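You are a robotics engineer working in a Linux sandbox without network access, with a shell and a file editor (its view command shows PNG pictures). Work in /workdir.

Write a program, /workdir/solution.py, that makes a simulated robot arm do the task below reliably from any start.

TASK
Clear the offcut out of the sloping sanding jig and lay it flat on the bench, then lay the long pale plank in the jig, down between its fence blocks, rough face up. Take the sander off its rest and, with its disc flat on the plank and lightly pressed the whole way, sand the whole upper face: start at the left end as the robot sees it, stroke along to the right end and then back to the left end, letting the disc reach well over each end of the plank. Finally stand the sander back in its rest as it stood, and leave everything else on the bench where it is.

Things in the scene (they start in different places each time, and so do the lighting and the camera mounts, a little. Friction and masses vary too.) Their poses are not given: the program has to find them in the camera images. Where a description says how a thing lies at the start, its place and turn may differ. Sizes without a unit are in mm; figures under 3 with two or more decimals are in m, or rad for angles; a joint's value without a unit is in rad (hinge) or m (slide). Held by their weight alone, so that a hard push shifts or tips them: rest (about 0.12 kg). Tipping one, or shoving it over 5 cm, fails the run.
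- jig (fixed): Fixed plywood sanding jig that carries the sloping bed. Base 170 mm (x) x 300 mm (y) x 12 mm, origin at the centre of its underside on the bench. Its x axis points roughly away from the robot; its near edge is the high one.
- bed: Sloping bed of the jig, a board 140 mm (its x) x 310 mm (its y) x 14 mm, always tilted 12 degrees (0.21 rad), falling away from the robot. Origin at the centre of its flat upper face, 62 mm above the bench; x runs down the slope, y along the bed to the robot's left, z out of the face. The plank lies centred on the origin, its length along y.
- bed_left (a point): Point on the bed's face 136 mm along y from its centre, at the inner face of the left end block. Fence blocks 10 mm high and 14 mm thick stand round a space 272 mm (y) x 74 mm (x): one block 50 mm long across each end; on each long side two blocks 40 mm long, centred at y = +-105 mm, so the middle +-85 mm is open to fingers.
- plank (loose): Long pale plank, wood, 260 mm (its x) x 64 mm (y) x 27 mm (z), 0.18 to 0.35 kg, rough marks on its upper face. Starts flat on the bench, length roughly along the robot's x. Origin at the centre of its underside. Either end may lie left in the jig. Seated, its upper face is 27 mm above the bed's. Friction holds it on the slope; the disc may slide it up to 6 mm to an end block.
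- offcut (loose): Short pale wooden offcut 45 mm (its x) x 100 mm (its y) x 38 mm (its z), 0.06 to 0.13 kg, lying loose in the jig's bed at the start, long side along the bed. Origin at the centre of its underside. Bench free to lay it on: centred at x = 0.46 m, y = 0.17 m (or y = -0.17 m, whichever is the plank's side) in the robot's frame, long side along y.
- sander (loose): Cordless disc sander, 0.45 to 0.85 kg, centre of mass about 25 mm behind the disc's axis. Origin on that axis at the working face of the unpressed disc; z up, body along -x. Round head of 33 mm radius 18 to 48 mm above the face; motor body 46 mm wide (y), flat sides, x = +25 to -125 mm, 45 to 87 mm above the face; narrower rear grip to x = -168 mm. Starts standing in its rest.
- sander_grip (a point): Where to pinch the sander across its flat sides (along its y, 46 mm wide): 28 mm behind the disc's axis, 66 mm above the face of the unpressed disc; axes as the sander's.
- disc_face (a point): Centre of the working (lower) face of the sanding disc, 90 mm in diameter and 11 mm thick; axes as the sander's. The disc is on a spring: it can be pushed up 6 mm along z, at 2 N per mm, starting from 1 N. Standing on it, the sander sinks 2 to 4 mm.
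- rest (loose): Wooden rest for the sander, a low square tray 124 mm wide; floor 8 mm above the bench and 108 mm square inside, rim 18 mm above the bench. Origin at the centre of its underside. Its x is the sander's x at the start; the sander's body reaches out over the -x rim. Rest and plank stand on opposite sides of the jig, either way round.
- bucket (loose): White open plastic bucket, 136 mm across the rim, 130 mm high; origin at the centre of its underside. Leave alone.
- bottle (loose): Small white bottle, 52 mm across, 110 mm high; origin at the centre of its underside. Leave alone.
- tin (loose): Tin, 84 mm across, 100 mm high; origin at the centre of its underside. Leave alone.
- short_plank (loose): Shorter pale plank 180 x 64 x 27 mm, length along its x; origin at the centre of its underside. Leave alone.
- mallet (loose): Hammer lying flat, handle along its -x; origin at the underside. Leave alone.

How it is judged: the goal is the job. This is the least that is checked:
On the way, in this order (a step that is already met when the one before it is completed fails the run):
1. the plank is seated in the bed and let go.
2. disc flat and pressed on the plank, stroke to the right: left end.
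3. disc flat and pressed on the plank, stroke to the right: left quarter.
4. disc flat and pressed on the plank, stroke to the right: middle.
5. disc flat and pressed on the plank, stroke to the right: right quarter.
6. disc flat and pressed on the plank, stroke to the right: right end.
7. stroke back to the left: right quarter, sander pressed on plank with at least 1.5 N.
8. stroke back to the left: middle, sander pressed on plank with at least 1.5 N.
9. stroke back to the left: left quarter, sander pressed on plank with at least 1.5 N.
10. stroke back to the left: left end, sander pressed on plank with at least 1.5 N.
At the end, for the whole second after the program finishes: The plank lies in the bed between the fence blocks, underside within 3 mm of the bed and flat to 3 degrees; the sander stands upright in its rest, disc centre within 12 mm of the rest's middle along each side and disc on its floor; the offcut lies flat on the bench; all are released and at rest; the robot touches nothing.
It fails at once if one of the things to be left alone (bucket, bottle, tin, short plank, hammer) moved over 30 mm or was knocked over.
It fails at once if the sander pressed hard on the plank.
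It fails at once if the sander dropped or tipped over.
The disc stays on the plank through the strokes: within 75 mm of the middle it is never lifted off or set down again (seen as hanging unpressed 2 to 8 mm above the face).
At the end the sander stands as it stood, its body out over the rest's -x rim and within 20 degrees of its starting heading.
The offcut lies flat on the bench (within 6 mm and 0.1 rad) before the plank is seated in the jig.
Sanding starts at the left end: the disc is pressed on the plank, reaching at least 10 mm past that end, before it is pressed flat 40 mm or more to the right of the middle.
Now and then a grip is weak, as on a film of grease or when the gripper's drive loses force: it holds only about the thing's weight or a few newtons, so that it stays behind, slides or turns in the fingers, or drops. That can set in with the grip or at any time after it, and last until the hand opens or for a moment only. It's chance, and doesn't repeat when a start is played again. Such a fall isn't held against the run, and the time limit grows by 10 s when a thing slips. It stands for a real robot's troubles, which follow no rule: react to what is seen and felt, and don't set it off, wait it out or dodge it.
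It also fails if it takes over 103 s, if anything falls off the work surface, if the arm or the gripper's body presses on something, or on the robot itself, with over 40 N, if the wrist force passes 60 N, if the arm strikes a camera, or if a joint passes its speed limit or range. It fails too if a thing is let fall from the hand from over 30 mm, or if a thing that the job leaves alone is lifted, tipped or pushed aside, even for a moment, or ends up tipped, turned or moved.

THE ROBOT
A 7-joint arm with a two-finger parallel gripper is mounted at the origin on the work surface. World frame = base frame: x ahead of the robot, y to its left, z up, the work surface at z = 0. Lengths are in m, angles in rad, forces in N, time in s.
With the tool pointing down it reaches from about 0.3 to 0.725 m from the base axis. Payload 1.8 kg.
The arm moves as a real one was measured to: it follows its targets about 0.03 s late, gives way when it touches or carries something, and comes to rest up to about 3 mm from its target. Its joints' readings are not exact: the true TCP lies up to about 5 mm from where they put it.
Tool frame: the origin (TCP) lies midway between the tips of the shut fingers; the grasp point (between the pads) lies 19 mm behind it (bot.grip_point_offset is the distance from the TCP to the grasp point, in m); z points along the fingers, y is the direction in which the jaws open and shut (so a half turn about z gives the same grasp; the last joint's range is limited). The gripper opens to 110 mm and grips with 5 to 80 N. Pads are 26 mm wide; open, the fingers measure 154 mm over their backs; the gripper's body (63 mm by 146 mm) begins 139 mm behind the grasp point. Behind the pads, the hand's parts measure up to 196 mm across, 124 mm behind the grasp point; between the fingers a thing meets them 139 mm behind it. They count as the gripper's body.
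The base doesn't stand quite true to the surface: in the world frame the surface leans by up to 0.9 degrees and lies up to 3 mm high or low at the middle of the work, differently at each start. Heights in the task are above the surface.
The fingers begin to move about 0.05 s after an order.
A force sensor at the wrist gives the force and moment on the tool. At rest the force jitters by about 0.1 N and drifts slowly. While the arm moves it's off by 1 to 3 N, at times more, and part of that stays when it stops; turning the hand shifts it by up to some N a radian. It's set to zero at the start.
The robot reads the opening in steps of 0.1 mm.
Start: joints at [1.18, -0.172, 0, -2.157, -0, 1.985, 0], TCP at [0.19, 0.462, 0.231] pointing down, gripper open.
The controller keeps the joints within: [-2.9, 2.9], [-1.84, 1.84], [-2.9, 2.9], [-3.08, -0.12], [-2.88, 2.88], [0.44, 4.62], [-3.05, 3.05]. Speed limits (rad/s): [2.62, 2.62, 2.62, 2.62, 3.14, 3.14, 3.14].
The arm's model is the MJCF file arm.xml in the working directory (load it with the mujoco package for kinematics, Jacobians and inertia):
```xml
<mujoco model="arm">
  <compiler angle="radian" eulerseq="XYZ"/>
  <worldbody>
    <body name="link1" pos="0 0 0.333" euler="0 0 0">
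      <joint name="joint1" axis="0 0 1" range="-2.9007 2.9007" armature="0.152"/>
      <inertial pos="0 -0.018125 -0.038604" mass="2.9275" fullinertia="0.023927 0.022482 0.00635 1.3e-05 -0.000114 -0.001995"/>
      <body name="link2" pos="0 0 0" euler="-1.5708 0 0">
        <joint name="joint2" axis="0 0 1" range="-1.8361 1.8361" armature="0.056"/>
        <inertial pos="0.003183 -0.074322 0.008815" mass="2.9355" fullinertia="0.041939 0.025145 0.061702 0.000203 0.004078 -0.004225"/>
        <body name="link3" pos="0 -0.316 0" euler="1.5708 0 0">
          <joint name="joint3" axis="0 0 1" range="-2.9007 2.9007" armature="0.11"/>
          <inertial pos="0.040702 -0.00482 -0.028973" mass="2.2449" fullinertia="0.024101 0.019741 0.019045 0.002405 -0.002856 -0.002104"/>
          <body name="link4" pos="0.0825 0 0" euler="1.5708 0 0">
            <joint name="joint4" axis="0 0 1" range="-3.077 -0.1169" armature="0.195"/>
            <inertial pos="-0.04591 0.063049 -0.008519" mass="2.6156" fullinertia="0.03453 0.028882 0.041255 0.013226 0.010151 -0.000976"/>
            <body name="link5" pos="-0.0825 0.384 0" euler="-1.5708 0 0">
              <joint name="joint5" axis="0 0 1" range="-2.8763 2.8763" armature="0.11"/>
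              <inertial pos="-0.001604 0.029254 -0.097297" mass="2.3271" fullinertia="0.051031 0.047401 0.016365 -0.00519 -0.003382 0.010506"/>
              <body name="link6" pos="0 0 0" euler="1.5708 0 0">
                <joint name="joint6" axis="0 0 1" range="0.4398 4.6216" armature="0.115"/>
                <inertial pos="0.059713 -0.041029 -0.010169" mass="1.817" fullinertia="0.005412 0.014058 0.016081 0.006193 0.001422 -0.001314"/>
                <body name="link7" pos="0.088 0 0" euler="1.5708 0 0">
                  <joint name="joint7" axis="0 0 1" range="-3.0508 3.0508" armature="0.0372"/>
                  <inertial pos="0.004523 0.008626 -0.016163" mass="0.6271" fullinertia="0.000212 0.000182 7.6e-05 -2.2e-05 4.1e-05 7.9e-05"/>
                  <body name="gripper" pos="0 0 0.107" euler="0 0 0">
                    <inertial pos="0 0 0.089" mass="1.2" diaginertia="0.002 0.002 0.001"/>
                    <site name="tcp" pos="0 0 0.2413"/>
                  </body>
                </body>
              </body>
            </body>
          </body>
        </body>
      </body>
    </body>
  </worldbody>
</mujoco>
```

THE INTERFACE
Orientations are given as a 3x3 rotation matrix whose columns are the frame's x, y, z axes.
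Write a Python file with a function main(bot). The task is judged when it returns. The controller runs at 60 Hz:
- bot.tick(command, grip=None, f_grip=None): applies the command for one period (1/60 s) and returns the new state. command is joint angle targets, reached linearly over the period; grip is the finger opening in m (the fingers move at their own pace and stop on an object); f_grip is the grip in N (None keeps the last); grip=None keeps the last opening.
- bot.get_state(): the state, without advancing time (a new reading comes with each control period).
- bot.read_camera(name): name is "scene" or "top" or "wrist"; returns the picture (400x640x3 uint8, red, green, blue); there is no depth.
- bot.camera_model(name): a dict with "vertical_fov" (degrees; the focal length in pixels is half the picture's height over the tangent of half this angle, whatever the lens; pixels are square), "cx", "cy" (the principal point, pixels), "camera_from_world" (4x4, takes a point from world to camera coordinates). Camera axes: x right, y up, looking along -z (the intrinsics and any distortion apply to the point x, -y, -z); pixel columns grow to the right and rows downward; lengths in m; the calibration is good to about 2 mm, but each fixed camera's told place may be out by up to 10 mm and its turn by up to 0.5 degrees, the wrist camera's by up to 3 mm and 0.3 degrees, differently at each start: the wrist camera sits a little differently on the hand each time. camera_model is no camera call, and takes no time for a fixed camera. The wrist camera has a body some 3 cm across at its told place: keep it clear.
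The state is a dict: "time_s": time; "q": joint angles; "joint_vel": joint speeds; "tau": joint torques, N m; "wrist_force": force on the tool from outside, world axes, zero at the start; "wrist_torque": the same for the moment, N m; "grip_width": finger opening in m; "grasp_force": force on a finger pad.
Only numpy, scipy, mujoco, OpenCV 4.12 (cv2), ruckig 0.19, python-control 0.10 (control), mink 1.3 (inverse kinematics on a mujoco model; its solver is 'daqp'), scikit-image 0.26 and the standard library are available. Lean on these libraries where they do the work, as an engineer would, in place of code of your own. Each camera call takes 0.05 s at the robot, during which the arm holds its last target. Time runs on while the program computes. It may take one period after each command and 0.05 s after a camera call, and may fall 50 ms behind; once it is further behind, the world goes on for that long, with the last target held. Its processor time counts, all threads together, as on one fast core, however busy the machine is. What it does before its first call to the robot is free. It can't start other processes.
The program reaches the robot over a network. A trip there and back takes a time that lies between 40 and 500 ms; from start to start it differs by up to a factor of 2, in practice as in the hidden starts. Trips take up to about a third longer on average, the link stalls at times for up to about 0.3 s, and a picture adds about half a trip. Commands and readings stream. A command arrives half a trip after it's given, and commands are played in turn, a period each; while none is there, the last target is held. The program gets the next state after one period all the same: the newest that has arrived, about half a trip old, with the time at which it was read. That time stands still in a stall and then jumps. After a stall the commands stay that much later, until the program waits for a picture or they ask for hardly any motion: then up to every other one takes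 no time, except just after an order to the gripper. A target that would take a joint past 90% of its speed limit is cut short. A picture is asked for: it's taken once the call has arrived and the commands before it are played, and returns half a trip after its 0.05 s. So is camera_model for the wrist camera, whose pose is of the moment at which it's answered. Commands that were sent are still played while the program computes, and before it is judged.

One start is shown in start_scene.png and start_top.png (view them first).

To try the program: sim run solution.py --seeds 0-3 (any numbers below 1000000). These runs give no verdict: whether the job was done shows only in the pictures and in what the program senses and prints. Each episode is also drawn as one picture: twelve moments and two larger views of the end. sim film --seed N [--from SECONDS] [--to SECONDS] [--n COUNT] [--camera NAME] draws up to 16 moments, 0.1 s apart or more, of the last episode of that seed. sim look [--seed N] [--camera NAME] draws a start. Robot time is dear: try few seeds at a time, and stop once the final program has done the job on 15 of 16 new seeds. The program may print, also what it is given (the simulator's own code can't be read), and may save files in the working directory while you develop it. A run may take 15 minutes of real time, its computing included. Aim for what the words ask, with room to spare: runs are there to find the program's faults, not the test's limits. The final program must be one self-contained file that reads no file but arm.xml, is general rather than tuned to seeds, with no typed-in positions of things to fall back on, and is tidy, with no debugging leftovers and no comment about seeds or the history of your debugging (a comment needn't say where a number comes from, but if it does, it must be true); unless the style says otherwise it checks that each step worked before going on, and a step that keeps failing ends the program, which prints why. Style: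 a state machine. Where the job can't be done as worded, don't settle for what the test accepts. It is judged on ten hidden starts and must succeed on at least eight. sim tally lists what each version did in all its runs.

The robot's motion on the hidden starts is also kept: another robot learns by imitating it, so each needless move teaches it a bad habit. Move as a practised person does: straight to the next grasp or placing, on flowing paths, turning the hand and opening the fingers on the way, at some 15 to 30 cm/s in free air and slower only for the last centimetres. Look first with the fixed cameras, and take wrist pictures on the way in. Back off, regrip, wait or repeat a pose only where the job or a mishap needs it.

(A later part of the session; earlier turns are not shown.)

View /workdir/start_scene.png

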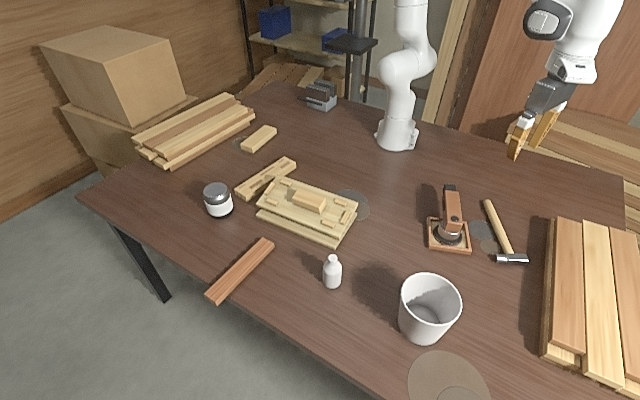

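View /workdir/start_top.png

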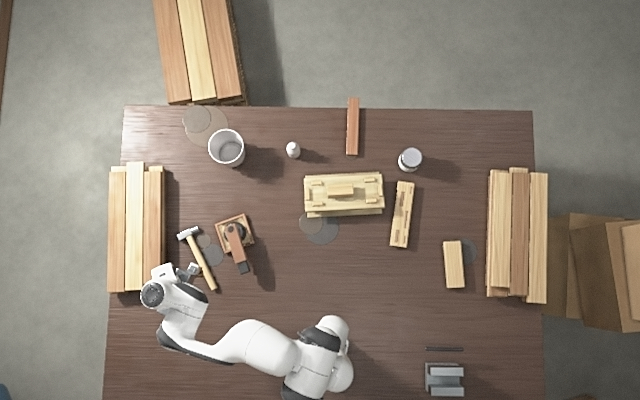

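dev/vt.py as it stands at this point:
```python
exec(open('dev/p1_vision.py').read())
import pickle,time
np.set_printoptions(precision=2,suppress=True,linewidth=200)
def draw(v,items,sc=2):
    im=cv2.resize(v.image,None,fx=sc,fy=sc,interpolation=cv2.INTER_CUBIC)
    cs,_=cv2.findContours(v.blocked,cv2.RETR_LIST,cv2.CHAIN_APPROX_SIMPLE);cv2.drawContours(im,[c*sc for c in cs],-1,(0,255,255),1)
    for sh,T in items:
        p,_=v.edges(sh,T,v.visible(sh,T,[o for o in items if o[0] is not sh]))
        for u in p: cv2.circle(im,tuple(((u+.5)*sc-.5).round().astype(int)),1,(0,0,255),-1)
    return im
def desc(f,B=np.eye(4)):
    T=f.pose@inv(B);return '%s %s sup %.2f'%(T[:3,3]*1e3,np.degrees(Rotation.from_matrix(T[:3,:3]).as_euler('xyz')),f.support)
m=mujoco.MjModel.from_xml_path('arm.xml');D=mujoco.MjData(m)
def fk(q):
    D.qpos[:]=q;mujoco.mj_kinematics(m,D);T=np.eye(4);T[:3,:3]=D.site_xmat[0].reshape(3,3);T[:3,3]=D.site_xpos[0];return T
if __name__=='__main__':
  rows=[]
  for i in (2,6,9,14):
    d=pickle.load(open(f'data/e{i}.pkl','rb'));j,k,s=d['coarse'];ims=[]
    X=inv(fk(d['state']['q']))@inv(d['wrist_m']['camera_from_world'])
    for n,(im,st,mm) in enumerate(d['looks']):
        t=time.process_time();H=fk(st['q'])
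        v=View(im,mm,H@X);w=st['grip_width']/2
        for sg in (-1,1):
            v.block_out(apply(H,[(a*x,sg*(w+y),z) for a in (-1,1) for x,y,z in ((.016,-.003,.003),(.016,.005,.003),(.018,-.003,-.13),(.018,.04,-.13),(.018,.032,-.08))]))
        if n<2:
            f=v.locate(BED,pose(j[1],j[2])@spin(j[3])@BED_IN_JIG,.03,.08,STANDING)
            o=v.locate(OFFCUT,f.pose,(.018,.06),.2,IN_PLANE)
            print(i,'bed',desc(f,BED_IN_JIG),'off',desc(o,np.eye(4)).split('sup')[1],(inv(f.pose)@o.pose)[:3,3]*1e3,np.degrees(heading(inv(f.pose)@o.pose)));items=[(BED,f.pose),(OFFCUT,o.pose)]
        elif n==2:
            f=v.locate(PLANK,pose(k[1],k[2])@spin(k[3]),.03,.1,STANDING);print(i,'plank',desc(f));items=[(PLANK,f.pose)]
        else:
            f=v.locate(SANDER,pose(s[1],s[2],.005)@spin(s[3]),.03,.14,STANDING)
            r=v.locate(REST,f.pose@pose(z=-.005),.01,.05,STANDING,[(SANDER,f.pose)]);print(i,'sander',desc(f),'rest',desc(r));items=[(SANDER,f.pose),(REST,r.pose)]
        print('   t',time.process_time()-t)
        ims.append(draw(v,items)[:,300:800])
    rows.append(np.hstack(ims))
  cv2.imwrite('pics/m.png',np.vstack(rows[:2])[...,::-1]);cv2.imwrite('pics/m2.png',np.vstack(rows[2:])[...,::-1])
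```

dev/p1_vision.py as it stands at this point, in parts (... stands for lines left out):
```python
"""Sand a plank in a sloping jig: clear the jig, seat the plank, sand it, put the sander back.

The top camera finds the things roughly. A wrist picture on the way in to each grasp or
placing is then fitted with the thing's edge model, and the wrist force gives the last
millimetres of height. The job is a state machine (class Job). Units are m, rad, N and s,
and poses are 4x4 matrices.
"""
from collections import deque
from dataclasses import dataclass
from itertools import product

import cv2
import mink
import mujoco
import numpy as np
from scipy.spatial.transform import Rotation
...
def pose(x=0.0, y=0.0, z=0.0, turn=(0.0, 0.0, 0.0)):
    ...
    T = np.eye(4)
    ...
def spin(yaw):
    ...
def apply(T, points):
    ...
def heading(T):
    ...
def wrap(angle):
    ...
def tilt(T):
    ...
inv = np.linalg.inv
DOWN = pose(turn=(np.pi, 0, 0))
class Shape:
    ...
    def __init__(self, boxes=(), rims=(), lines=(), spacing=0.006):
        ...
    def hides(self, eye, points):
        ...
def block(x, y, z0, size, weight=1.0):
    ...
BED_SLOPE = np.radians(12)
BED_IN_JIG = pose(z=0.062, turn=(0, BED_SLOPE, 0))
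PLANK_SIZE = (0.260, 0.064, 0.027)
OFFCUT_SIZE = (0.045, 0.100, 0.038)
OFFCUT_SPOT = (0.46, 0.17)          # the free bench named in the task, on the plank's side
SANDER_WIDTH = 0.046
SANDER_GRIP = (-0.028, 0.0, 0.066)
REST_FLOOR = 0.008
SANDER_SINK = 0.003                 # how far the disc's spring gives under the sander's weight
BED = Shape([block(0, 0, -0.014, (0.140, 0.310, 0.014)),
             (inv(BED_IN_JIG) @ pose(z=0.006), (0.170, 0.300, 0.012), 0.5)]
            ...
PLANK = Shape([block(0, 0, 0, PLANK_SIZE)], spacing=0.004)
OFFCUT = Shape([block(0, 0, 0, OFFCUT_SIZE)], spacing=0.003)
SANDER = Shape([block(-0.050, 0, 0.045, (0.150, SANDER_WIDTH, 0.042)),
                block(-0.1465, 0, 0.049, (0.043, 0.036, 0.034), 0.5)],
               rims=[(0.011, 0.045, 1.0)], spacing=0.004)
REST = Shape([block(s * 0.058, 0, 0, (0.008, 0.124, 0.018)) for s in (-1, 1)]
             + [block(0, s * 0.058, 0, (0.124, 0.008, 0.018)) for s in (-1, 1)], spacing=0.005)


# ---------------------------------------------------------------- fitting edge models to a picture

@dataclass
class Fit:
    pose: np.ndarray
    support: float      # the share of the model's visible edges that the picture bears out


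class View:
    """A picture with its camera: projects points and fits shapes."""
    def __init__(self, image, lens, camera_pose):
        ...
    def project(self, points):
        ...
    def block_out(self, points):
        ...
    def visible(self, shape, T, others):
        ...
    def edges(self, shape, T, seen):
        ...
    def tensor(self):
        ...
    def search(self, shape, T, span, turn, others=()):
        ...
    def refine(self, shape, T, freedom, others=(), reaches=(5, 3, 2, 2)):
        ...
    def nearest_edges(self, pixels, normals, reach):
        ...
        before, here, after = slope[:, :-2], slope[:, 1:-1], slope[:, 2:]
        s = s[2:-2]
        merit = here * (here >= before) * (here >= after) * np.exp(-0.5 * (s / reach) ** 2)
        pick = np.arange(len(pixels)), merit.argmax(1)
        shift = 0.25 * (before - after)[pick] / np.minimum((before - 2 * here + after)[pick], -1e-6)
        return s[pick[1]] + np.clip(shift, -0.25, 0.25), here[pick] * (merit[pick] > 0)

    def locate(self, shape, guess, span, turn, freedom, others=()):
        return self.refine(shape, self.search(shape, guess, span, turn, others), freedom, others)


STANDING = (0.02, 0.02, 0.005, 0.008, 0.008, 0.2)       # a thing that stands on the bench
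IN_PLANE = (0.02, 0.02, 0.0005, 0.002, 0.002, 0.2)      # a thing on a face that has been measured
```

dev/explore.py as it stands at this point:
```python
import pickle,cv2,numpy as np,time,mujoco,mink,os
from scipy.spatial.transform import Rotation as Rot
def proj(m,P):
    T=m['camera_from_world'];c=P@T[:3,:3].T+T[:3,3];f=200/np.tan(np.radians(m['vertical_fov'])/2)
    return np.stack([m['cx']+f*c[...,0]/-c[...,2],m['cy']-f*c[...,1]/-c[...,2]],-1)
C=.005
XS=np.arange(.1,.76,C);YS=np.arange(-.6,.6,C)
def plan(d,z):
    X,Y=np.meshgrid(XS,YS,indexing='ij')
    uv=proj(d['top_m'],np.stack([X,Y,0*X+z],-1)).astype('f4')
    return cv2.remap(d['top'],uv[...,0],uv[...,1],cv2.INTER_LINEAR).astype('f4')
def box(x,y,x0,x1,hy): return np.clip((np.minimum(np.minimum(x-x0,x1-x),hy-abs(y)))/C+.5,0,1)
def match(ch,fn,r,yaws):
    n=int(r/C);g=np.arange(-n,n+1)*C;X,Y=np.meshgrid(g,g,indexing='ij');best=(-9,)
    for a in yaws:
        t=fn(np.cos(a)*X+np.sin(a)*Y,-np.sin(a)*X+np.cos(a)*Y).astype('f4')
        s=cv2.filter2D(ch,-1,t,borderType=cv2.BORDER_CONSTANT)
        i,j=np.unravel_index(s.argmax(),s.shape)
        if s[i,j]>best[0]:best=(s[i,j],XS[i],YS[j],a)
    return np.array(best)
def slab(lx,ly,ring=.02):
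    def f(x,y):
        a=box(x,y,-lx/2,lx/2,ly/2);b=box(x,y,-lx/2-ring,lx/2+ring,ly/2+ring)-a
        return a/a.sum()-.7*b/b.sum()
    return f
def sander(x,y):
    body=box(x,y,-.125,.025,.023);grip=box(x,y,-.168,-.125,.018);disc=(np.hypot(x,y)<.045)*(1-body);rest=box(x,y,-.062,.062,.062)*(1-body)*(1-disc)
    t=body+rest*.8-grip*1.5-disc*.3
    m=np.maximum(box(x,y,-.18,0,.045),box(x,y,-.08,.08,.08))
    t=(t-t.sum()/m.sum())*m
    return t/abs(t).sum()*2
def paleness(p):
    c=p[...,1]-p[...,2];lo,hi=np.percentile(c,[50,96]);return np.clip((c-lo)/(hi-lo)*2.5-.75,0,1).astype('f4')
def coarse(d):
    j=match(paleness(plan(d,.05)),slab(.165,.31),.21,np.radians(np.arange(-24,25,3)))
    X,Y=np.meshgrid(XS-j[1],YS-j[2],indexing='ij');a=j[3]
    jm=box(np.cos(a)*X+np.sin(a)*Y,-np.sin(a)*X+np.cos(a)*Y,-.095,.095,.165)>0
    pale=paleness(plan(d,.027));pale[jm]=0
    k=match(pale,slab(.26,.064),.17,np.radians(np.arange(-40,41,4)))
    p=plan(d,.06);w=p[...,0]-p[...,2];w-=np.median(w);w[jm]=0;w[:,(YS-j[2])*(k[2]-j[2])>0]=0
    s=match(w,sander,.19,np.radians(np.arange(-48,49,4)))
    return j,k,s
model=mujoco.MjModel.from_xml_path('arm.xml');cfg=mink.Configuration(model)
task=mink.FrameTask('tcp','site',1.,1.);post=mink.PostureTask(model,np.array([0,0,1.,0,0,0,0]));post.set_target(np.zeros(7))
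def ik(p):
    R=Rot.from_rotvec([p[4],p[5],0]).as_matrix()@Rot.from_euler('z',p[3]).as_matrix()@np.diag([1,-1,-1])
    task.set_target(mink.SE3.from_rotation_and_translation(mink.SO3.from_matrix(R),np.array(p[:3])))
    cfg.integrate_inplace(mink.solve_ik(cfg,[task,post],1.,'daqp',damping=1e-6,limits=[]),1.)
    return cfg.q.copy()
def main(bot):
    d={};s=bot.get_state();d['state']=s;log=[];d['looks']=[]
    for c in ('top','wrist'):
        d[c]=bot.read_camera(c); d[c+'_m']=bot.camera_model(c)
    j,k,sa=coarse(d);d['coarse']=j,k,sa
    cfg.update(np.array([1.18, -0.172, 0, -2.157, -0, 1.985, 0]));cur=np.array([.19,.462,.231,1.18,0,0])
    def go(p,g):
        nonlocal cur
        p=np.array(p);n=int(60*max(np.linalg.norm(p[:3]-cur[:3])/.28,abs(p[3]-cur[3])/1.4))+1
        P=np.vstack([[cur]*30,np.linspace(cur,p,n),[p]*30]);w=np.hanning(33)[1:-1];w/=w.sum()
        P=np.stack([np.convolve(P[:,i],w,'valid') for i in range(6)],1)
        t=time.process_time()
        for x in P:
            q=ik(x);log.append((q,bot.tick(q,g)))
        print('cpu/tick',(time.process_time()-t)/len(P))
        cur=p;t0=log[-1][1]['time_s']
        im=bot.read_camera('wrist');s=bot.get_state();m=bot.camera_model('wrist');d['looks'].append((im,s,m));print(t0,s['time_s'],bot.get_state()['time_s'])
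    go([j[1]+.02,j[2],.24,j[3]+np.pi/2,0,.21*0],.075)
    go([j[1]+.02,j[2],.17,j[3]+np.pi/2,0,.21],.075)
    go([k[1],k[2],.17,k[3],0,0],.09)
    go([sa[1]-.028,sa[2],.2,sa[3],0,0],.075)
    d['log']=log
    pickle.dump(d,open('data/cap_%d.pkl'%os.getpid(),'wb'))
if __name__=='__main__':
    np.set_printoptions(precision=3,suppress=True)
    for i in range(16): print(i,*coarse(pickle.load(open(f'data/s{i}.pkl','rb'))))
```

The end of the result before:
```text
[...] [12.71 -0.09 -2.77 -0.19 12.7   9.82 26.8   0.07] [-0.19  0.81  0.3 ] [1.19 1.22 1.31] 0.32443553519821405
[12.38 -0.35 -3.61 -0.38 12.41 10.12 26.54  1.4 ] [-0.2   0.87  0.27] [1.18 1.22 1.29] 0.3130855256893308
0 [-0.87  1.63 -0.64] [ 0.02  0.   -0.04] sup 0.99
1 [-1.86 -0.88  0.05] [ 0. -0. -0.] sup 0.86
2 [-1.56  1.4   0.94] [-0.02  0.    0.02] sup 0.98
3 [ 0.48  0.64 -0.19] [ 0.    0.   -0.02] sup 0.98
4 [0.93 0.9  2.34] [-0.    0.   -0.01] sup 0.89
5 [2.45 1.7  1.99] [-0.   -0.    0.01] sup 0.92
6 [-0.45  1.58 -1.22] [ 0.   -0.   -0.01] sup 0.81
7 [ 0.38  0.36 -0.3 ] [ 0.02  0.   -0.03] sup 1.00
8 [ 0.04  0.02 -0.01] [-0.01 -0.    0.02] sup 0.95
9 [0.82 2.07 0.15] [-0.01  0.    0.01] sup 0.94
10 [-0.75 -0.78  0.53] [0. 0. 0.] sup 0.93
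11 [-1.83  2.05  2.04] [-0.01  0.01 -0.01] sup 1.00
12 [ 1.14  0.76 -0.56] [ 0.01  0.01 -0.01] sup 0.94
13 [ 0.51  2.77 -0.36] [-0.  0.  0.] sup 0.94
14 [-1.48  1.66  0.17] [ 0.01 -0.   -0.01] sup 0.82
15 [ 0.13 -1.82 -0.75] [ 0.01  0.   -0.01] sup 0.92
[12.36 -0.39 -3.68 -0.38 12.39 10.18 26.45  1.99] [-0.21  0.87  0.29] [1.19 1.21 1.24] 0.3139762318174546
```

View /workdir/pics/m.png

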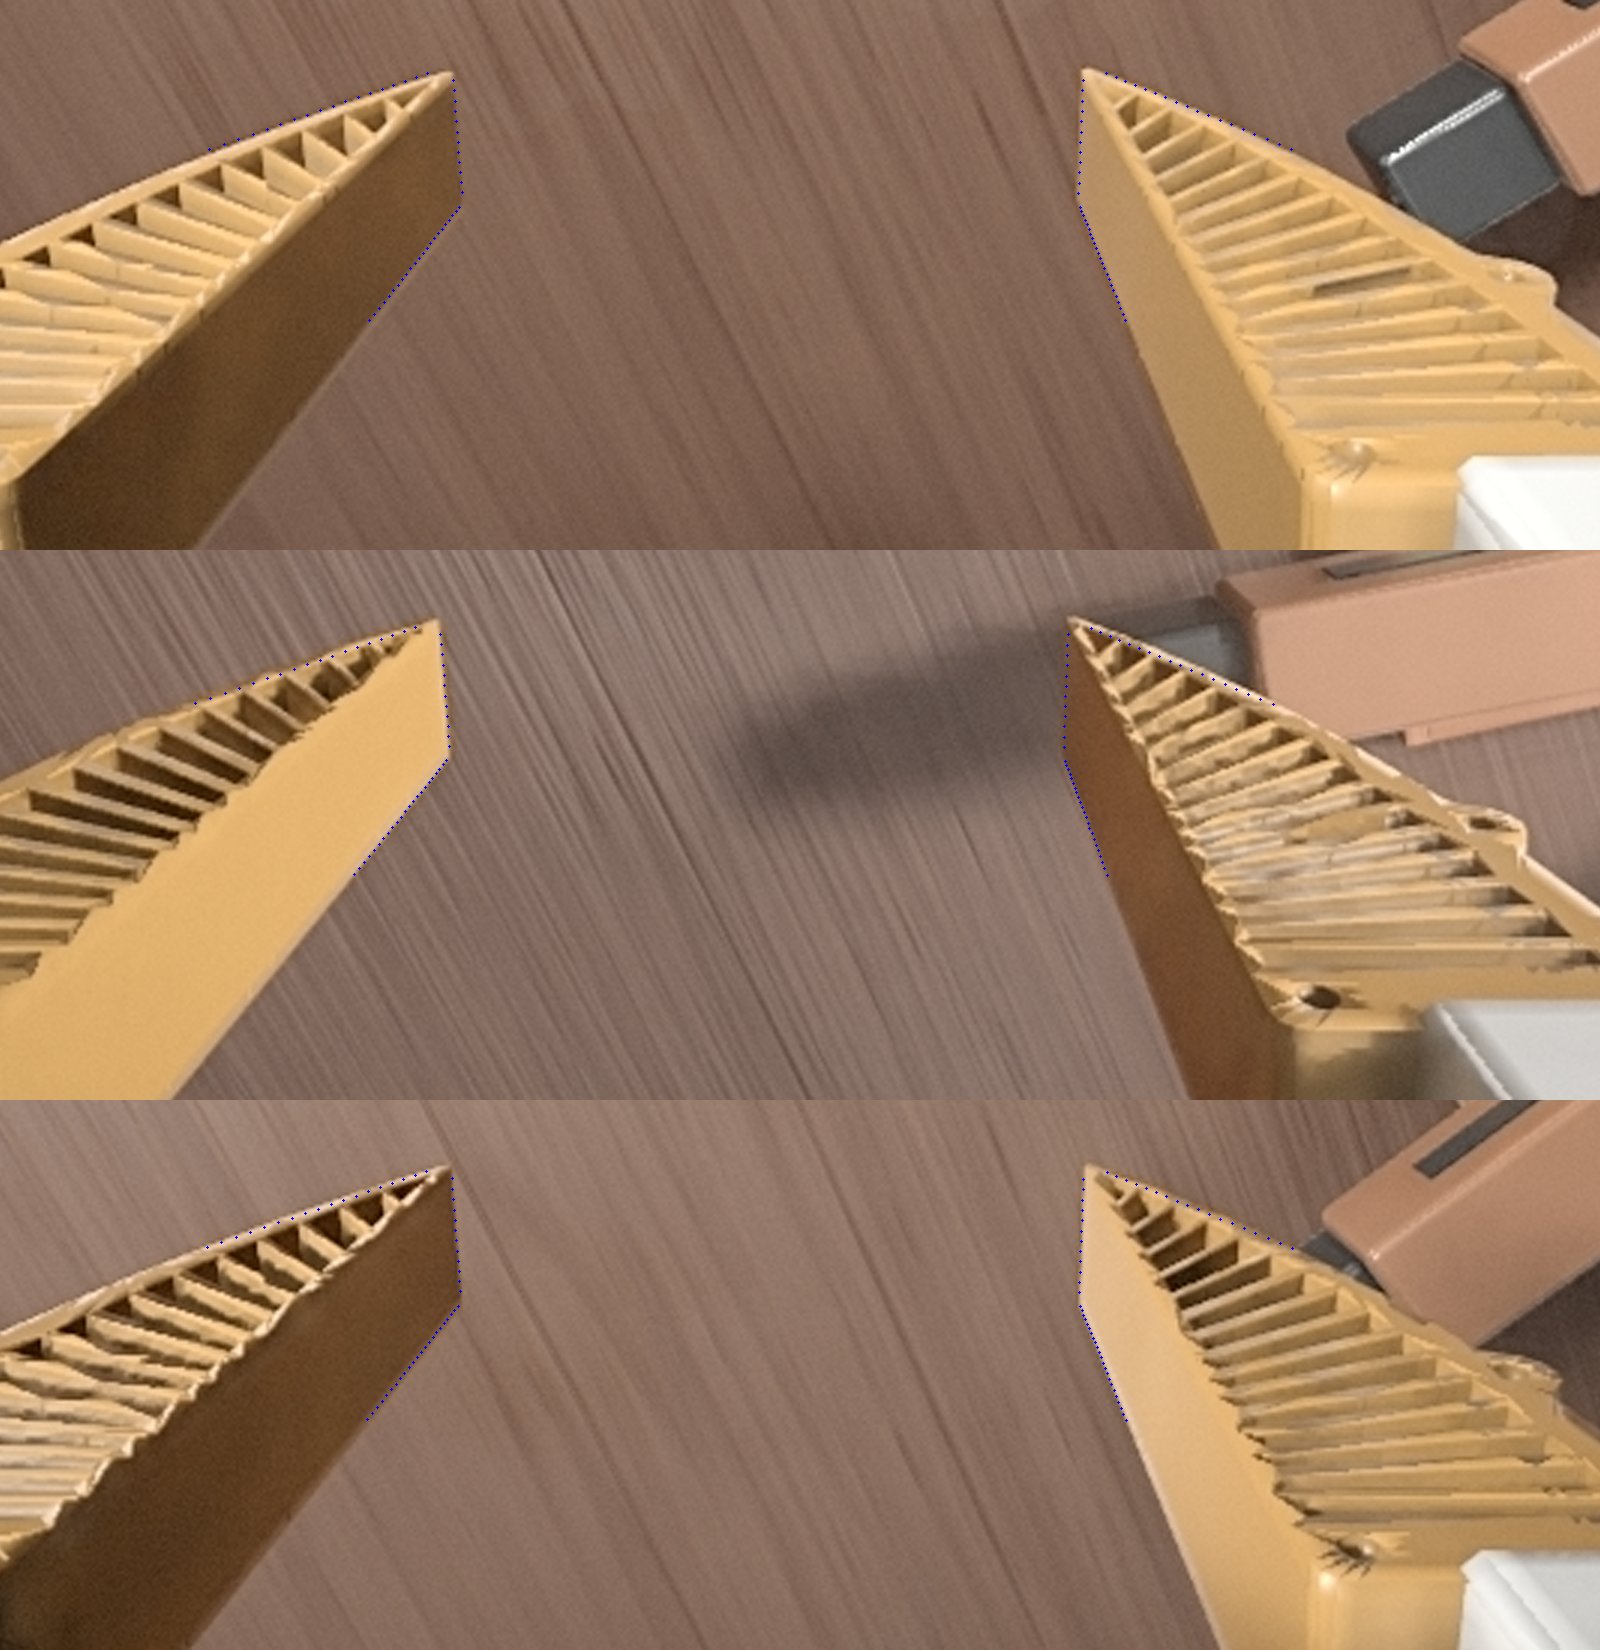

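```bash
cd /workdir; python - <<'E'
s=open('dev/p1_vision.py').read()
s=s.replace('''    def locate(self, shape, guess, span, turn, freedom, others=()):
        return self.refine(shape, self.search(shape, guess, span, turn, others), freedom, others)
''','''    def locate(self, shape, guess, span, turn, freedom, others=(), heights=(0.0, 0.007, -0.007)):
        """Search round a guess and refine, trying other heights until the fit is a clear one."""
        best = Fit(guess, 0.0)
        for z in heights:
            start = self.search(shape, guess @ pose(z=z), span, turn, others)
            best = max(best, self.refine(shape, start, freedom, others), key=lambda fit: fit.support)
            if best.support > CLEAR_FIT:
                break
        return best
''')
s=s.replace('''@dataclass
class Fit:''','''CLEAR_FIT, FAIR_FIT = 0.8, 0.6


@dataclass
class Fit:''')
s=s.replace('''

# ---------------------------------------------------------------- fitting edge''','''

def finger_outline(opening):
    """The fingers' outline as the wrist camera sees it, in the tool frame (measured in its pictures)."""
    y = opening / 2 - 0.0004
    lines = np.array([((0.0124, y, -0.0037), (-0.0124, y, -0.0037)),
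                      ((-0.0124, y, -0.0037), (-0.0124, y, -0.05)),
                      ((0.0124, y + 0.0024, -0.0037), (0.0102, y + 0.0269, -0.04))])
    return Shape(lines=np.vstack([lines, lines * (1, -1, 1)]), spacing=0.002)


def finger_hull(opening, side):
    """Corners of a hull round one finger, in the tool frame."""
    corners = ((0.014, -0.002, -0.002), (0.014, 0.004, -0.002), (0.016, -0.002, -0.13),
               (0.018, 0.04, -0.13), (0.018, 0.034, -0.08))
    return np.array([(a * x, side * (opening / 2 + y), z) for a in (-1, 1) for x, y, z in corners])


# ---------------------------------------------------------------- fitting edge''')
open('dev/p1_vision.py','w').write(s)
E
cat > dev/p2_plan.py <<'E'


# ---------------------------------------------------------------- finding things in a plan of the bench

CELL = 0.005
PLAN_X, PLAN_Y = np.meshgrid(np.arange(0.10, 0.76, CELL), np.arange(-0.60, 0.60, CELL), indexing="ij")


def plan_of(view, z):
    """The picture laid out on the level plane at height z."""
    pixels = view.project(np.dstack([PLAN_X, PLAN_Y, np.full_like(PLAN_X, z)])).astype(np.float32)
    return cv2.remap(view.image, pixels, None, cv2.INTER_LINEAR).astype(np.float32)


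def paleness(plan):
    """1 on pale wood, 0 on the bench, on glare and on white things."""
    yellow = plan[..., 1] - plan[..., 2]
    bench, wood = np.percentile(yellow, [50, 96])
    return np.clip((yellow - bench) / (wood - bench) * 2.5 - 0.75, 0, 1).astype(np.float32)


def local_xy(T, x, y):
    c, s = np.cos(heading(T)), np.sin(heading(T))
    return c * (x - T[0, 3]) + s * (y - T[1, 3]), c * (y - T[1, 3]) - s * (x - T[0, 3])


def outside(x, y, length, width):
    """How far points lie outside a centred rectangle (negative inside it)."""
    return np.maximum(np.abs(x) - length / 2, np.abs(y) - width / 2)


def patch(x, y, length, width):
    return np.clip(0.5 - outside(x, y, length, width) / CELL, 0, 1)


def slab_template(length, width):
    """A pale rectangle with bare bench round it."""
    def template(x, y):
        core = patch(x, y, length, width)
        ring = patch(x, y, length + 0.04, width + 0.04) - core
        return core / core.sum() - 0.7 * ring / ring.sum()
    return template


def sander_template(x, y):
    """The sander in its rest: warm-coloured body and tray, grey disc and rear grip."""
    body = patch(x + 0.050, y, 0.150, SANDER_WIDTH)
    disc = (np.hypot(x, y) < 0.045) * (1 - body)
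    tray = patch(x, y, 0.124, 0.124) * (1 - body - disc)
    warmth = body + 0.8 * tray - 0.3 * disc - 1.5 * patch(x + 0.1465, y, 0.043, 0.036)
    window = np.maximum(patch(x + 0.09, y, 0.18, 0.09), patch(x, y, 0.16, 0.16))
    warmth = (warmth - warmth.sum() / window.sum()) * window
    return warmth / np.abs(warmth).sum()


def best_match(channel, template, radius, yaws):
    """The level pose at which a template matches a channel of the plan best."""
    n = int(radius / CELL)
    x, y = np.mgrid[-n:n + 1, -n:n + 1] * CELL
    best_score, best = -np.inf, None
    for yaw in yaws:
        kernel = template(*local_xy(spin(yaw), x, y)).astype(np.float32)
        score = cv2.filter2D(channel, -1, kernel, borderType=cv2.BORDER_CONSTANT)
        cell = np.unravel_index(score.argmax(), score.shape)
        if score[cell] > best_score:
            best_score, best = score[cell], pose(PLAN_X[cell], PLAN_Y[cell]) @ spin(yaw)
    return Fit(best, best_score)


def rough_layout(view):
    """Rough fits of the jig, the plank and the rest from the top camera."""
    jig = best_match(paleness(plan_of(view, 0.05)), slab_template(0.165, 0.310), 0.21,
                     np.radians(np.arange(-24, 25, 4)))
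    off_jig = outside(*local_xy(jig.pose, PLAN_X, PLAN_Y), 0.170, 0.310) > 0.01
    plank = best_match(paleness(plan_of(view, PLANK_SIZE[2])) * off_jig, slab_template(*PLANK_SIZE[:2]), 0.17,
                       np.radians(np.arange(-40, 41, 5)))
    other_side = (PLAN_Y - jig.pose[1, 3]) * (plank.pose[1, 3] - jig.pose[1, 3]) < 0
    plan = plan_of(view, 0.06)
    warmth = plan[..., 0] - plan[..., 2]
    warmth = (warmth / np.median(warmth) - 1) * (off_jig & other_side)
    return jig, plank, best_match(warmth, sander_template, 0.19, np.radians(np.arange(-48, 49, 6)))


def offcut_spot(jig, plank):
    """The place nearest the free spot that leaves the fingers room beside the jig and the plank."""
    side = np.sign(plank[1, 3] - jig[1, 3])
    shifts = np.array(list(product(np.arange(0, 0.11, CELL), np.arange(0, 0.08, CELL))))
    spots = (OFFCUT_SPOT - shifts) * (1, side)
    body = np.array(list(product(np.linspace(-0.5, 0.5, 5), repeat=2))) * OFFCUT_SIZE[:2]
    with_fingers = np.vstack([body, list(product((-0.05, 0.05), (-0.015, 0.015)))])

    def room(points, T, length, width):
        placed = spots[:, None] + points
        return outside(*local_xy(T, placed[..., 0], placed[..., 1]), length, width).min(1)

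    clearance = np.min([room(with_fingers, jig, 0.170, 0.310), room(with_fingers, plank, *PLANK_SIZE[:2]),
                        room(body, plank, 0.04, 0.13)], axis=0)
    return spots[np.argmin(np.linalg.norm(shifts, axis=1) + 10 * np.maximum(0.018 - clearance, 0))]
E
cat > dev/p3_arm.py <<'E'


# ---------------------------------------------------------------- the arm

RATE = 60
FAST, BRISK = 0.27, 0.16            # hand speeds in free air and on the way down to a thing
TURN_RATE, TILT_RATE = 1.3, 0.45
BLEND = np.hanning(36)[1:-1] / np.hanning(36).sum()     # rounds a path's corners, starts and stops
TOUCH_FORCE = 4.0


class Setback(Exception):
    """A step didn't work. The job goes on at the state named, or repeats the step."""

    def __init__(self, why, resume=None):
        super().__init__(why)
        self.resume = resume


class LostGrip(Exception):
    """The thing has left the fingers."""


def to_vector(hand):
    """A hand pose as (x, y, z, tilt about x, tilt about y, yaw), in which paths are drawn."""
    upright = hand @ DOWN
    axis = np.cross((0, 0, 1), upright[:3, 2])
    lean = axis * tilt(upright) / max(np.linalg.norm(axis), 1e-9)
    return np.r_[hand[:3, 3], lean[:2], heading(pose(turn=-lean) @ upright)]


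def to_pose(v):
    return pose(*v[:3], turn=(v[3], v[4], 0)) @ spin(v[5]) @ DOWN


def backed(hand, distance):
    """A hand pose drawn back along the fingers."""
    return hand @ pose(z=-distance)


def at_height(hand, z):
    return pose(z=z - hand[2, 3]) @ hand


class Arm:
    """Smooth hand paths, the gripper, the wrist force and the wrist camera."""

    def __init__(self, bot):
        model = mujoco.MjModel.from_xml_path("arm.xml")
        self.commanded, self.measured = mink.Configuration(model), mink.Configuration(model)
        self.reach_task = mink.FrameTask("tcp", "site", position_cost=1.0, orientation_cost=1.0)
        self.elbow_task = mink.PostureTask(model, cost=np.eye(7)[2])
        self.elbow_task.set_target(np.zeros(7))
        self.limits = [mink.ConfigurationLimit(model, min_distance_from_limits=0.03),
                       mink.VelocityLimit(model, {f"joint{i}": 2.0 for i in range(1, 8)})]
        self.bot = bot
        self.state = bot.get_state()
        self.commanded.update(self.state["q"])
        self.goal = to_vector(self.hand())
        self.velocity = np.zeros(6)
        self.forces = deque([self.state["wrist_force"]] * RATE, RATE)
        self.opening, self.grip_force = None, None
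        self.held_width = None
        self.lens = self.mount = self.lag = None

    def hand(self):
        """The tool's pose by the latest joint readings."""
        self.measured.update(self.state["q"])
        return self.measured.get_transform_frame_to_world("tcp", "site").as_matrix()

    def force(self, start=3, end=0):
        """The median wrist force from start to end periods ago."""
        return np.median(list(self.forces)[RATE - start:RATE - end], axis=0)

    def step(self, goal):
        """Command one period's hand pose, keeping watch on what is held."""
        self.goal, self.velocity = goal, goal - self.goal
        self.reach_task.set_target(mink.SE3.from_matrix(to_pose(goal)))
        speeds = mink.solve_ik(self.commanded, [self.reach_task, self.elbow_task], 1 / RATE, "daqp",
                               damping=1e-5, limits=self.limits)
        self.commanded.integrate_inplace(speeds, 1 / RATE)
        self.state = self.bot.tick(self.commanded.q, self.opening, self.grip_force)
        self.forces.append(self.state["wrist_force"])
        if self.held_width and self.state["grip_width"] < self.held_width - 0.008:
            self.held_width = None
            self.brake()
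            raise LostGrip

    def hold(self, seconds):
        for _ in range(round(seconds * RATE)):
            self.step(self.goal)

    def brake(self):
        velocity = self.velocity
        for share in np.linspace(1, 0, 15):
            self.step(self.goal + share * velocity)

    def path(self, *legs):
        """One goal a period along the legs, each a (hand pose, speed), with the corners rounded."""
        corners, times = [self.goal], [0.0]
        for hand, speed in legs:
            corner = to_vector(hand)
            change = corner - corners[-1]
            times.append(times[-1] + max(np.linalg.norm(change[:3]) / speed, abs(change[5]) / TURN_RATE,
                                         np.linalg.norm(change[3:5]) / TILT_RATE, 1e-3))
            corners.append(corner)
        ticks = np.arange(2 - len(BLEND), times[-1] * RATE + len(BLEND)) / RATE
        return np.column_stack([np.convolve(np.interp(ticks, times, c), BLEND, "valid") for c in np.transpose(corners)])

    def move(self, *legs, opening=None):
        """Follow the legs; the fingers go to the opening in the second half of the way."""
        path = self.path(*legs)
        for i, goal in enumerate(path):
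            if opening and i == len(path) // 2:
                self.opening = opening
            self.step(goal)

    def set_down(self, target, *legs):
        """Follow the legs, then come down on the target along the fingers until something is felt.

        Returns how far short of the target the touch came.
        """
        up = -target[:3, 2]
        creep = min(0.02, 0.004 / self.lag)
        trim = np.zeros(6)
        for goal in self.path(*legs, (backed(target, 0.016), BRISK), (backed(target, -0.02), creep)):
            self.step(goal + trim)
            error = self.hand()[:3, 3] - target[:3, 3]
            gap = error @ up
            aside = error - gap * up
            if gap > 0.05 or np.linalg.norm(aside) > 0.015:
                continue
            if gap < 0.02:
                trim[:3] -= aside * 0.4 / (self.lag * RATE)
            if (self.force() - self.force(28, 12)) @ up > TOUCH_FORCE * (1 if gap < 0.02 else 2):
                return gap
        raise Setback("nothing was felt under the load")

    def grasp(self, target, width, force):
        """Come down on a grasp pose and shut the fingers on a thing of this width."""
        path = self.path((backed(target, 0.045), FAST), (backed(target, 0.008), BRISK), (target, 0.05))
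        for i, goal in enumerate(path):
            if i == len(path) - 6:
                self.opening, self.grip_force = 0.0, force
            self.step(goal)
            if (self.force() - self.force(28, 12)) @ -target[:3, 2] > 3 * TOUCH_FORCE:
                self.let_go(width + 0.03)
                raise Setback("the fingers struck something")
        widths = deque(maxlen=6)
        for _ in range(2 * RATE):
            self.step(self.goal)
            widths.append(self.state["grip_width"])
            if widths[-1] < width + 0.008 and len(widths) == widths.maxlen and np.ptp(widths) < 4e-4:
                break
        if abs(widths[-1] - width) > 0.009:
            self.let_go(width + 0.03)
            raise Setback(f"the fingers shut to {widths[-1] * 1000:.0f} mm, not {width * 1000:.0f} mm")
        self.held_width = widths[-1]

    def let_go(self, opening):
        """Open the fingers, easing off the push on what they held."""
        self.held_width, self.opening = None, opening
        start, easing = self.goal, np.r_[self.hand()[:3, 3] - self.goal[:3], 0, 0, 0]
        up = -to_pose(start)[:3, 2]
        easing[:3] = up * max(easing[:3] @ up, 0)
        for i in range(1, 2 * RATE):
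            self.step(start + easing * min(i / 10, 1))
            if self.state["grip_width"] > opening - 0.012:
                return
        raise Setback("the fingers didn't open")

    def calibrate(self):
        """Find the link's delay, and from the fingers in a picture how the camera sits on the hand."""
        asked = self.bot.get_state()["time_s"]
        self.lens = self.bot.camera_model("wrist")
        image = self.bot.read_camera("wrist")
        self.state = self.bot.get_state()
        self.lag = max((self.state["time_s"] - asked) / 2, 0.15)
        self.mount = inv(self.hand()) @ inv(self.lens["camera_from_world"])
        fit = View(image, self.lens, self.mount).refine(
            finger_outline(self.state["grip_width"]), np.eye(4), [0.002] * 6, reaches=(8, 5, 3, 2))
        if fit.support > FAIR_FIT:
            self.mount = inv(fit.pose) @ self.mount

    def look(self):
        """A wrist picture, with the fingers blocked out."""
        image = self.bot.read_camera("wrist")
        self.state = self.bot.get_state()
        hand = self.hand()
        view = View(image, self.lens, hand @ self.mount)
        for side in (-1, 1):
            view.block_out(apply(hand, finger_hull(self.state["grip_width"], side)))
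        return view
E
cat > dev/p4_job.py <<'E'


# ---------------------------------------------------------------- the job

ATTEMPTS = 4
FINGER_ROOM = 0.026                 # how much wider than a thing the fingers open
PRESS_FORCE = 6.5                   # about half of the disc spring's travel
STROKE_END = 0.120                  # the disc's centre; its rim is then 35 mm past the plank's end
STROKE_SPEED = 0.08

# Hand poses in each thing's frame.
OFFCUT_GRASP = pose(z=0.010) @ spin(np.pi / 2) @ DOWN
PLANK_GRASP = pose(z=0.006) @ DOWN
SANDER_GRASP = pose(*SANDER_GRIP) @ pose(z=-0.014) @ DOWN


def level_hand(T, z, yaw, ahead=0.0):
    """The hand pointing straight down at height z over a pose, shifted along its own x."""
    return pose(T[0, 3], T[1, 3], z) @ spin(yaw) @ pose(ahead) @ DOWN


class Job:
    """Each state is a method that does one step, checks it, and returns the next state."""

    def __init__(self, bot):
        self.bot = bot
        self.arm = Arm(bot)
        self.bed = self.plank = self.sander = self.rest = self.offcut = None
        self.in_hand = None

    def run(self):
        state, setbacks = self.survey, Counter()
        while state:
            print(f"{self.arm.state['time_s']:5.1f} s  {state.__name__}")
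            try:
                state = state()
            except Setback as setback:
                print(f"         {setback}")
                setbacks[state.__name__] += 1
                if setbacks[state.__name__] >= ATTEMPTS:
                    print(f"Stopped: {state.__name__} failed {ATTEMPTS} times, the last because {setback}.")
                    return
                state = setback.resume or state
        print(f"{self.arm.state['time_s']:5.1f} s  done")

    def bench_z(self):
        return (self.bed @ inv(BED_IN_JIG))[2, 3]

    def go_and_look(self, hand, opening):
        """Rise clear of what is near, fly to a hand pose and take a wrist picture."""
        here = to_pose(self.arm.goal)
        legs = [(hand, FAST)]
        if here[2, 3] < 0.14:
            legs.insert(0, (backed(here, max(0.11 - here[2, 3], 0.06)), FAST))
        self.arm.move(*legs, opening=opening)
        return self.arm.look()

    def survey(self):
        lens = self.bot.camera_model("top")
        jig, plank, rest = rough_layout(View(self.bot.read_camera("top"), lens, inv(lens["camera_from_world"])))
        print(jig.support, plank.support, rest.support)
        if min(jig.support, plank.support) < 0.6 or rest.support < 0.1:
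            raise Setback("the top camera doesn't show the jig, the plank and the sander")
        self.bed, self.plank, self.rest = jig.pose @ BED_IN_JIG, plank.pose, rest.pose
        self.arm.calibrate()
        return self.find_jig

    def find_jig(self):
        view = self.go_and_look(level_hand(self.bed, 0.24, heading(self.bed) + np.pi / 2, 0.025),
                                OFFCUT_SIZE[0] + 0.04)
        bed = view.locate(BED, self.bed, 0.032, 0.08, STANDING)
        if bed.support < FAIR_FIT:
            raise Setback("the jig isn't clear in the wrist picture")
        # The top camera's error is much the same all over the bench.
        correction = pose(*(bed.pose - self.bed)[:3, 3])
        self.bed, self.plank, self.rest = bed.pose, correction @ self.plank, correction @ self.rest
        offcut = view.locate(OFFCUT, self.bed, (0.016, 0.07), 0.2, IN_PLANE, heights=(0,))
        self.offcut = offcut.pose
        return self.take_offcut

    def take_offcut(self):
        self.arm.grasp(self.offcut @ OFFCUT_GRASP, OFFCUT_SIZE[0], 30)
        return self.lay_offcut

    def lay_offcut(self):
        spot = offcut_spot(self.bed, self.plank)
        target = pose(*spot, self.bench_z()) @ OFFCUT_GRASP
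        lifted = backed(to_pose(self.arm.goal), 0.05)
        gap = self.arm.set_down(target, (lifted, BRISK), (at_height(target, lifted[2, 3] - 0.01), FAST))
        print(spot, gap)
        self.arm.let_go(OFFCUT_SIZE[0] + 0.02)
        return self.take_plank

    def take_plank(self):
        view = self.go_and_look(level_hand(self.plank, 0.16, heading(self.plank), 0.01), PLANK_SIZE[1] + FINGER_ROOM)
        plank = view.locate(PLANK, self.plank, 0.028, 0.1, STANDING)
        if plank.support < FAIR_FIT:
            raise Setback("the plank isn't clear in the wrist picture")
        self.plank = plank.pose
        self.arm.grasp(self.plank @ PLANK_GRASP, PLANK_SIZE[1], 45)
        self.in_hand = inv(self.arm.hand()) @ self.plank
        print(self.in_hand[:3, 3])
        self.in_hand[1, 3] = 0.0
        return self.seat_plank

    def seat_plank(self):
        side = np.sign(self.plank[1, 3] - self.bed[1, 3])
        self.plank = self.bed @ spin(-side * np.pi / 2)
        target = self.plank @ inv(self.in_hand)
        lifted = pose(-0.02) @ at_height(to_pose(self.arm.goal), self.bench_z() + 0.125)
        gap = self.arm.set_down(target, (lifted, FAST), (backed(target, 0.06), FAST))
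        print(gap)
        self.arm.let_go(PLANK_SIZE[1] + 0.02)
        return self.check_plank

    def check_plank(self):
        view = self.go_and_look(level_hand(self.plank, 0.2, heading(self.plank), 0.015), PLANK_SIZE[1] + FINGER_ROOM)
        bed = view.locate(BED, self.bed, 0.006, 0.01, STANDING, [(PLANK, self.plank)])
        plank = view.locate(PLANK, bed.pose @ inv(self.bed) @ self.plank, 0.012, 0.06, STANDING)
        print((inv(self.bed) @ bed.pose)[:3, 3], (inv(bed.pose) @ plank.pose)[:3, 3])
        self.plank = plank.pose
        return self.take_sander

    def take_sander(self):
        guess = self.rest @ pose(z=REST_FLOOR - SANDER_SINK)
        view = self.go_and_look(level_hand(guess, 0.19, heading(guess), -0.035), SANDER_WIDTH + 0.034)
        sander = view.locate(SANDER, guess, 0.028, 0.14, STANDING)
        rest = view.locate(REST, sander.pose @ pose(z=SANDER_SINK - REST_FLOOR), 0.01, 0.05, STANDING,
                           [(SANDER, sander.pose)])
        self.sander, self.rest = sander.pose, rest.pose
        self.arm.grasp(self.sander @ SANDER_GRASP, SANDER_WIDTH, 65)
        self.in_hand = inv(self.arm.hand()) @ self.sander
        self.in_hand[1, 3] = 0.0
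        return self.sand

    def sand(self):
        arm = self.arm
        face = self.bed @ pose(z=PLANK_SIZE[2])
        start = face @ pose(y=STROKE_END) @ inv(self.in_hand)
        hover = backed(start, 0.04)
        arm.move((at_height(to_pose(arm.goal), hover[2, 3]), FAST), (hover, FAST))
        view = arm.look()
        fit = view.locate(SANDER, arm.hand() @ self.in_hand, 0.005, 0.0, (.01, .003, .01, .01, .1, .01))
        print(inv(self.in_hand) @ inv(arm.hand()) @ fit.pose)
        arm.hold(0.1)
        hanging = arm.force(6)
        gap = arm.set_down(start)
        print(hanging, gap)
        up = face[:3, 2]
        here = to_pose(arm.goal)
        there = pose(*(-2 * STROKE_END * face[:3, 1])) @ here
        rise = np.zeros(6)
        for goal in np.vstack([[arm.goal] * 10, arm.path((there, STROKE_SPEED), (here, STROKE_SPEED))]):
            press = (arm.force() - hanging) @ up
            rise[:3] += up * np.clip(press - PRESS_FORCE, -8, 8) * 2.5e-4 / (arm.lag * RATE)
            arm.step(goal + rise)
        return self.rest_sander

    def rest_sander(self):
        target = self.rest @ pose(z=REST_FLOOR) @ inv(self.in_hand)
        lifted = backed(to_pose(self.arm.goal), 0.045)
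        gap = self.arm.set_down(target, (lifted, BRISK), (at_height(target, lifted[2, 3]), FAST))
        print(gap)
        self.arm.let_go(SANDER_WIDTH + 0.034)
        return self.check_sander

    def check_sander(self):
        view = self.go_and_look(level_hand(self.rest, 0.17, heading(self.rest), -0.035), None)
        sander = view.locate(SANDER, self.rest @ pose(z=REST_FLOOR - SANDER_SINK), 0.02, 0.1, STANDING)
        rest = view.locate(REST, self.rest, 0.01, 0.05, STANDING, [(SANDER, sander.pose)])
        print((inv(rest.pose) @ sander.pose)[:3, 3])


def main(bot):
    Job(bot).run()
E
sed -i 's/from collections import deque/from collections import Counter, deque/' dev/p1_vision.py
cat > dev/tail.py <<'E'

import pickle as _pk, os as _os, traceback as _tb, time as _tm
np.set_printoptions(precision=4,suppress=True,linewidth=200)
_L={'ticks':[],'pics':[],'fits':[],'out':[]}
_print=print
def print(*a):
    _L['out'].append(' '.join(map(str,a)));_print(*a)
_vi=View.__init__;_loc=View.locate;_look=Arm.look;_step=Arm.step
def _vinit(s,image,lens,cam):
    _vi(s,image,lens,cam);s.k=len(_L['pics']);_L['pics'].append(dict(image=image,lens=lens,cam=cam,blocked=s.blocked,n=len(_L['ticks'])))
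def _locate(s,shape,guess,*a,**k):
    f=_loc(s,shape,guess,*a,**k);name=[n for n,v in globals().items() if v is shape]
    _L['fits'].append((s.k,name[0] if name else '?',guess,f.pose,f.support));return f
def _lk(s):
    v=_look(s);_L['pics'][-1].update(hand=s.hand(),state=s.state);return v
def _st(s,g):
    _step(s,g);_L['ticks'].append((g.copy(),s.state,s.opening))
View.__init__=_vinit;View.locate=_locate;Arm.look=_lk;Arm.step=_st
_main=main
def main(bot):
    try:_main(bot)
    except Exception:print(_tb.format_exc())
    finally:
        _L['top0']=bot.camera_model('top')['camera_from_world']
        _pk.dump(_L,open('data/cap_%d.pkl'%_os.getpid(),'wb'))
E
cat > dev/go.sh <<'E'
#!/bin/bash
# usage: go.sh seed...   (logged runs, a few at a time)
cd /workdir; [ -f dev/p1_vision.py ] && cat dev/p[1-4]_*.py > solution.py
for s in "$@"; do
 ( cat solution.py; sed "s#'data/cap_%d.pkl'%_os.getpid()#'data/r$s.pkl'#" dev/tail.py ) > dev/logged_$s.py
 ( sim run dev/logged_$s.py --seeds $s > data/out$s.txt 2>&1; rm dev/logged_$s.py ) &
 while [ $(jobs -r | wc -l) -ge 4 ]; do sleep 1; done
done; wait
for s in "$@"; do cat data/out$s.txt; done
E
chmod +x dev/go.sh; time dev/go.sh 2
```

```text
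seed 2: ran (34.96 s, 0.05 s of it while the program computed)
  peaks (forces smoothed over 0.04 s; joint_speed as a share of its limit): {'wrist_N': 7.45, 'joint_speed': 0.51}
  printed:
      0.0 s  survey
    0.9102474 0.8939448 0.3405282
      0.5 s  find_jig
      3.6 s  take_offcut
      5.3 s  lay_offcut
    [0.455 0.17 ] 0.000885688648319111
      8.5 s  take_plank
    [ 0.0005 -0.0004  0.0056]
     12.5 s  seat_plank
    0.003224534486108468
     15.8 s  check_plank
    [-0.0022  0.0013  0.0005] [ 0.0004 -0.0007 -0.0015]
     17.4 s  take_sander
             the fingers shut to 0 mm, not 46 mm
     22.3 s  take_sander
             the fingers shut to 0 mm, not 46 mm
     25.9 s  take_sander
             the fingers shut to 0 mm, not 46 mm
     29.7 s  take_sander
             the fingers shut to 0 mm, not 46 mm
    Stopped: take_sander failed 4 times, the last because the fingers shut to 0 mm, not 46 mm.
seed 2 drawn, picture: /workdir/pics/film_23_2.png
1 run

real	1m3.396s
user	0m0.082s
sys	0m0.060s
```

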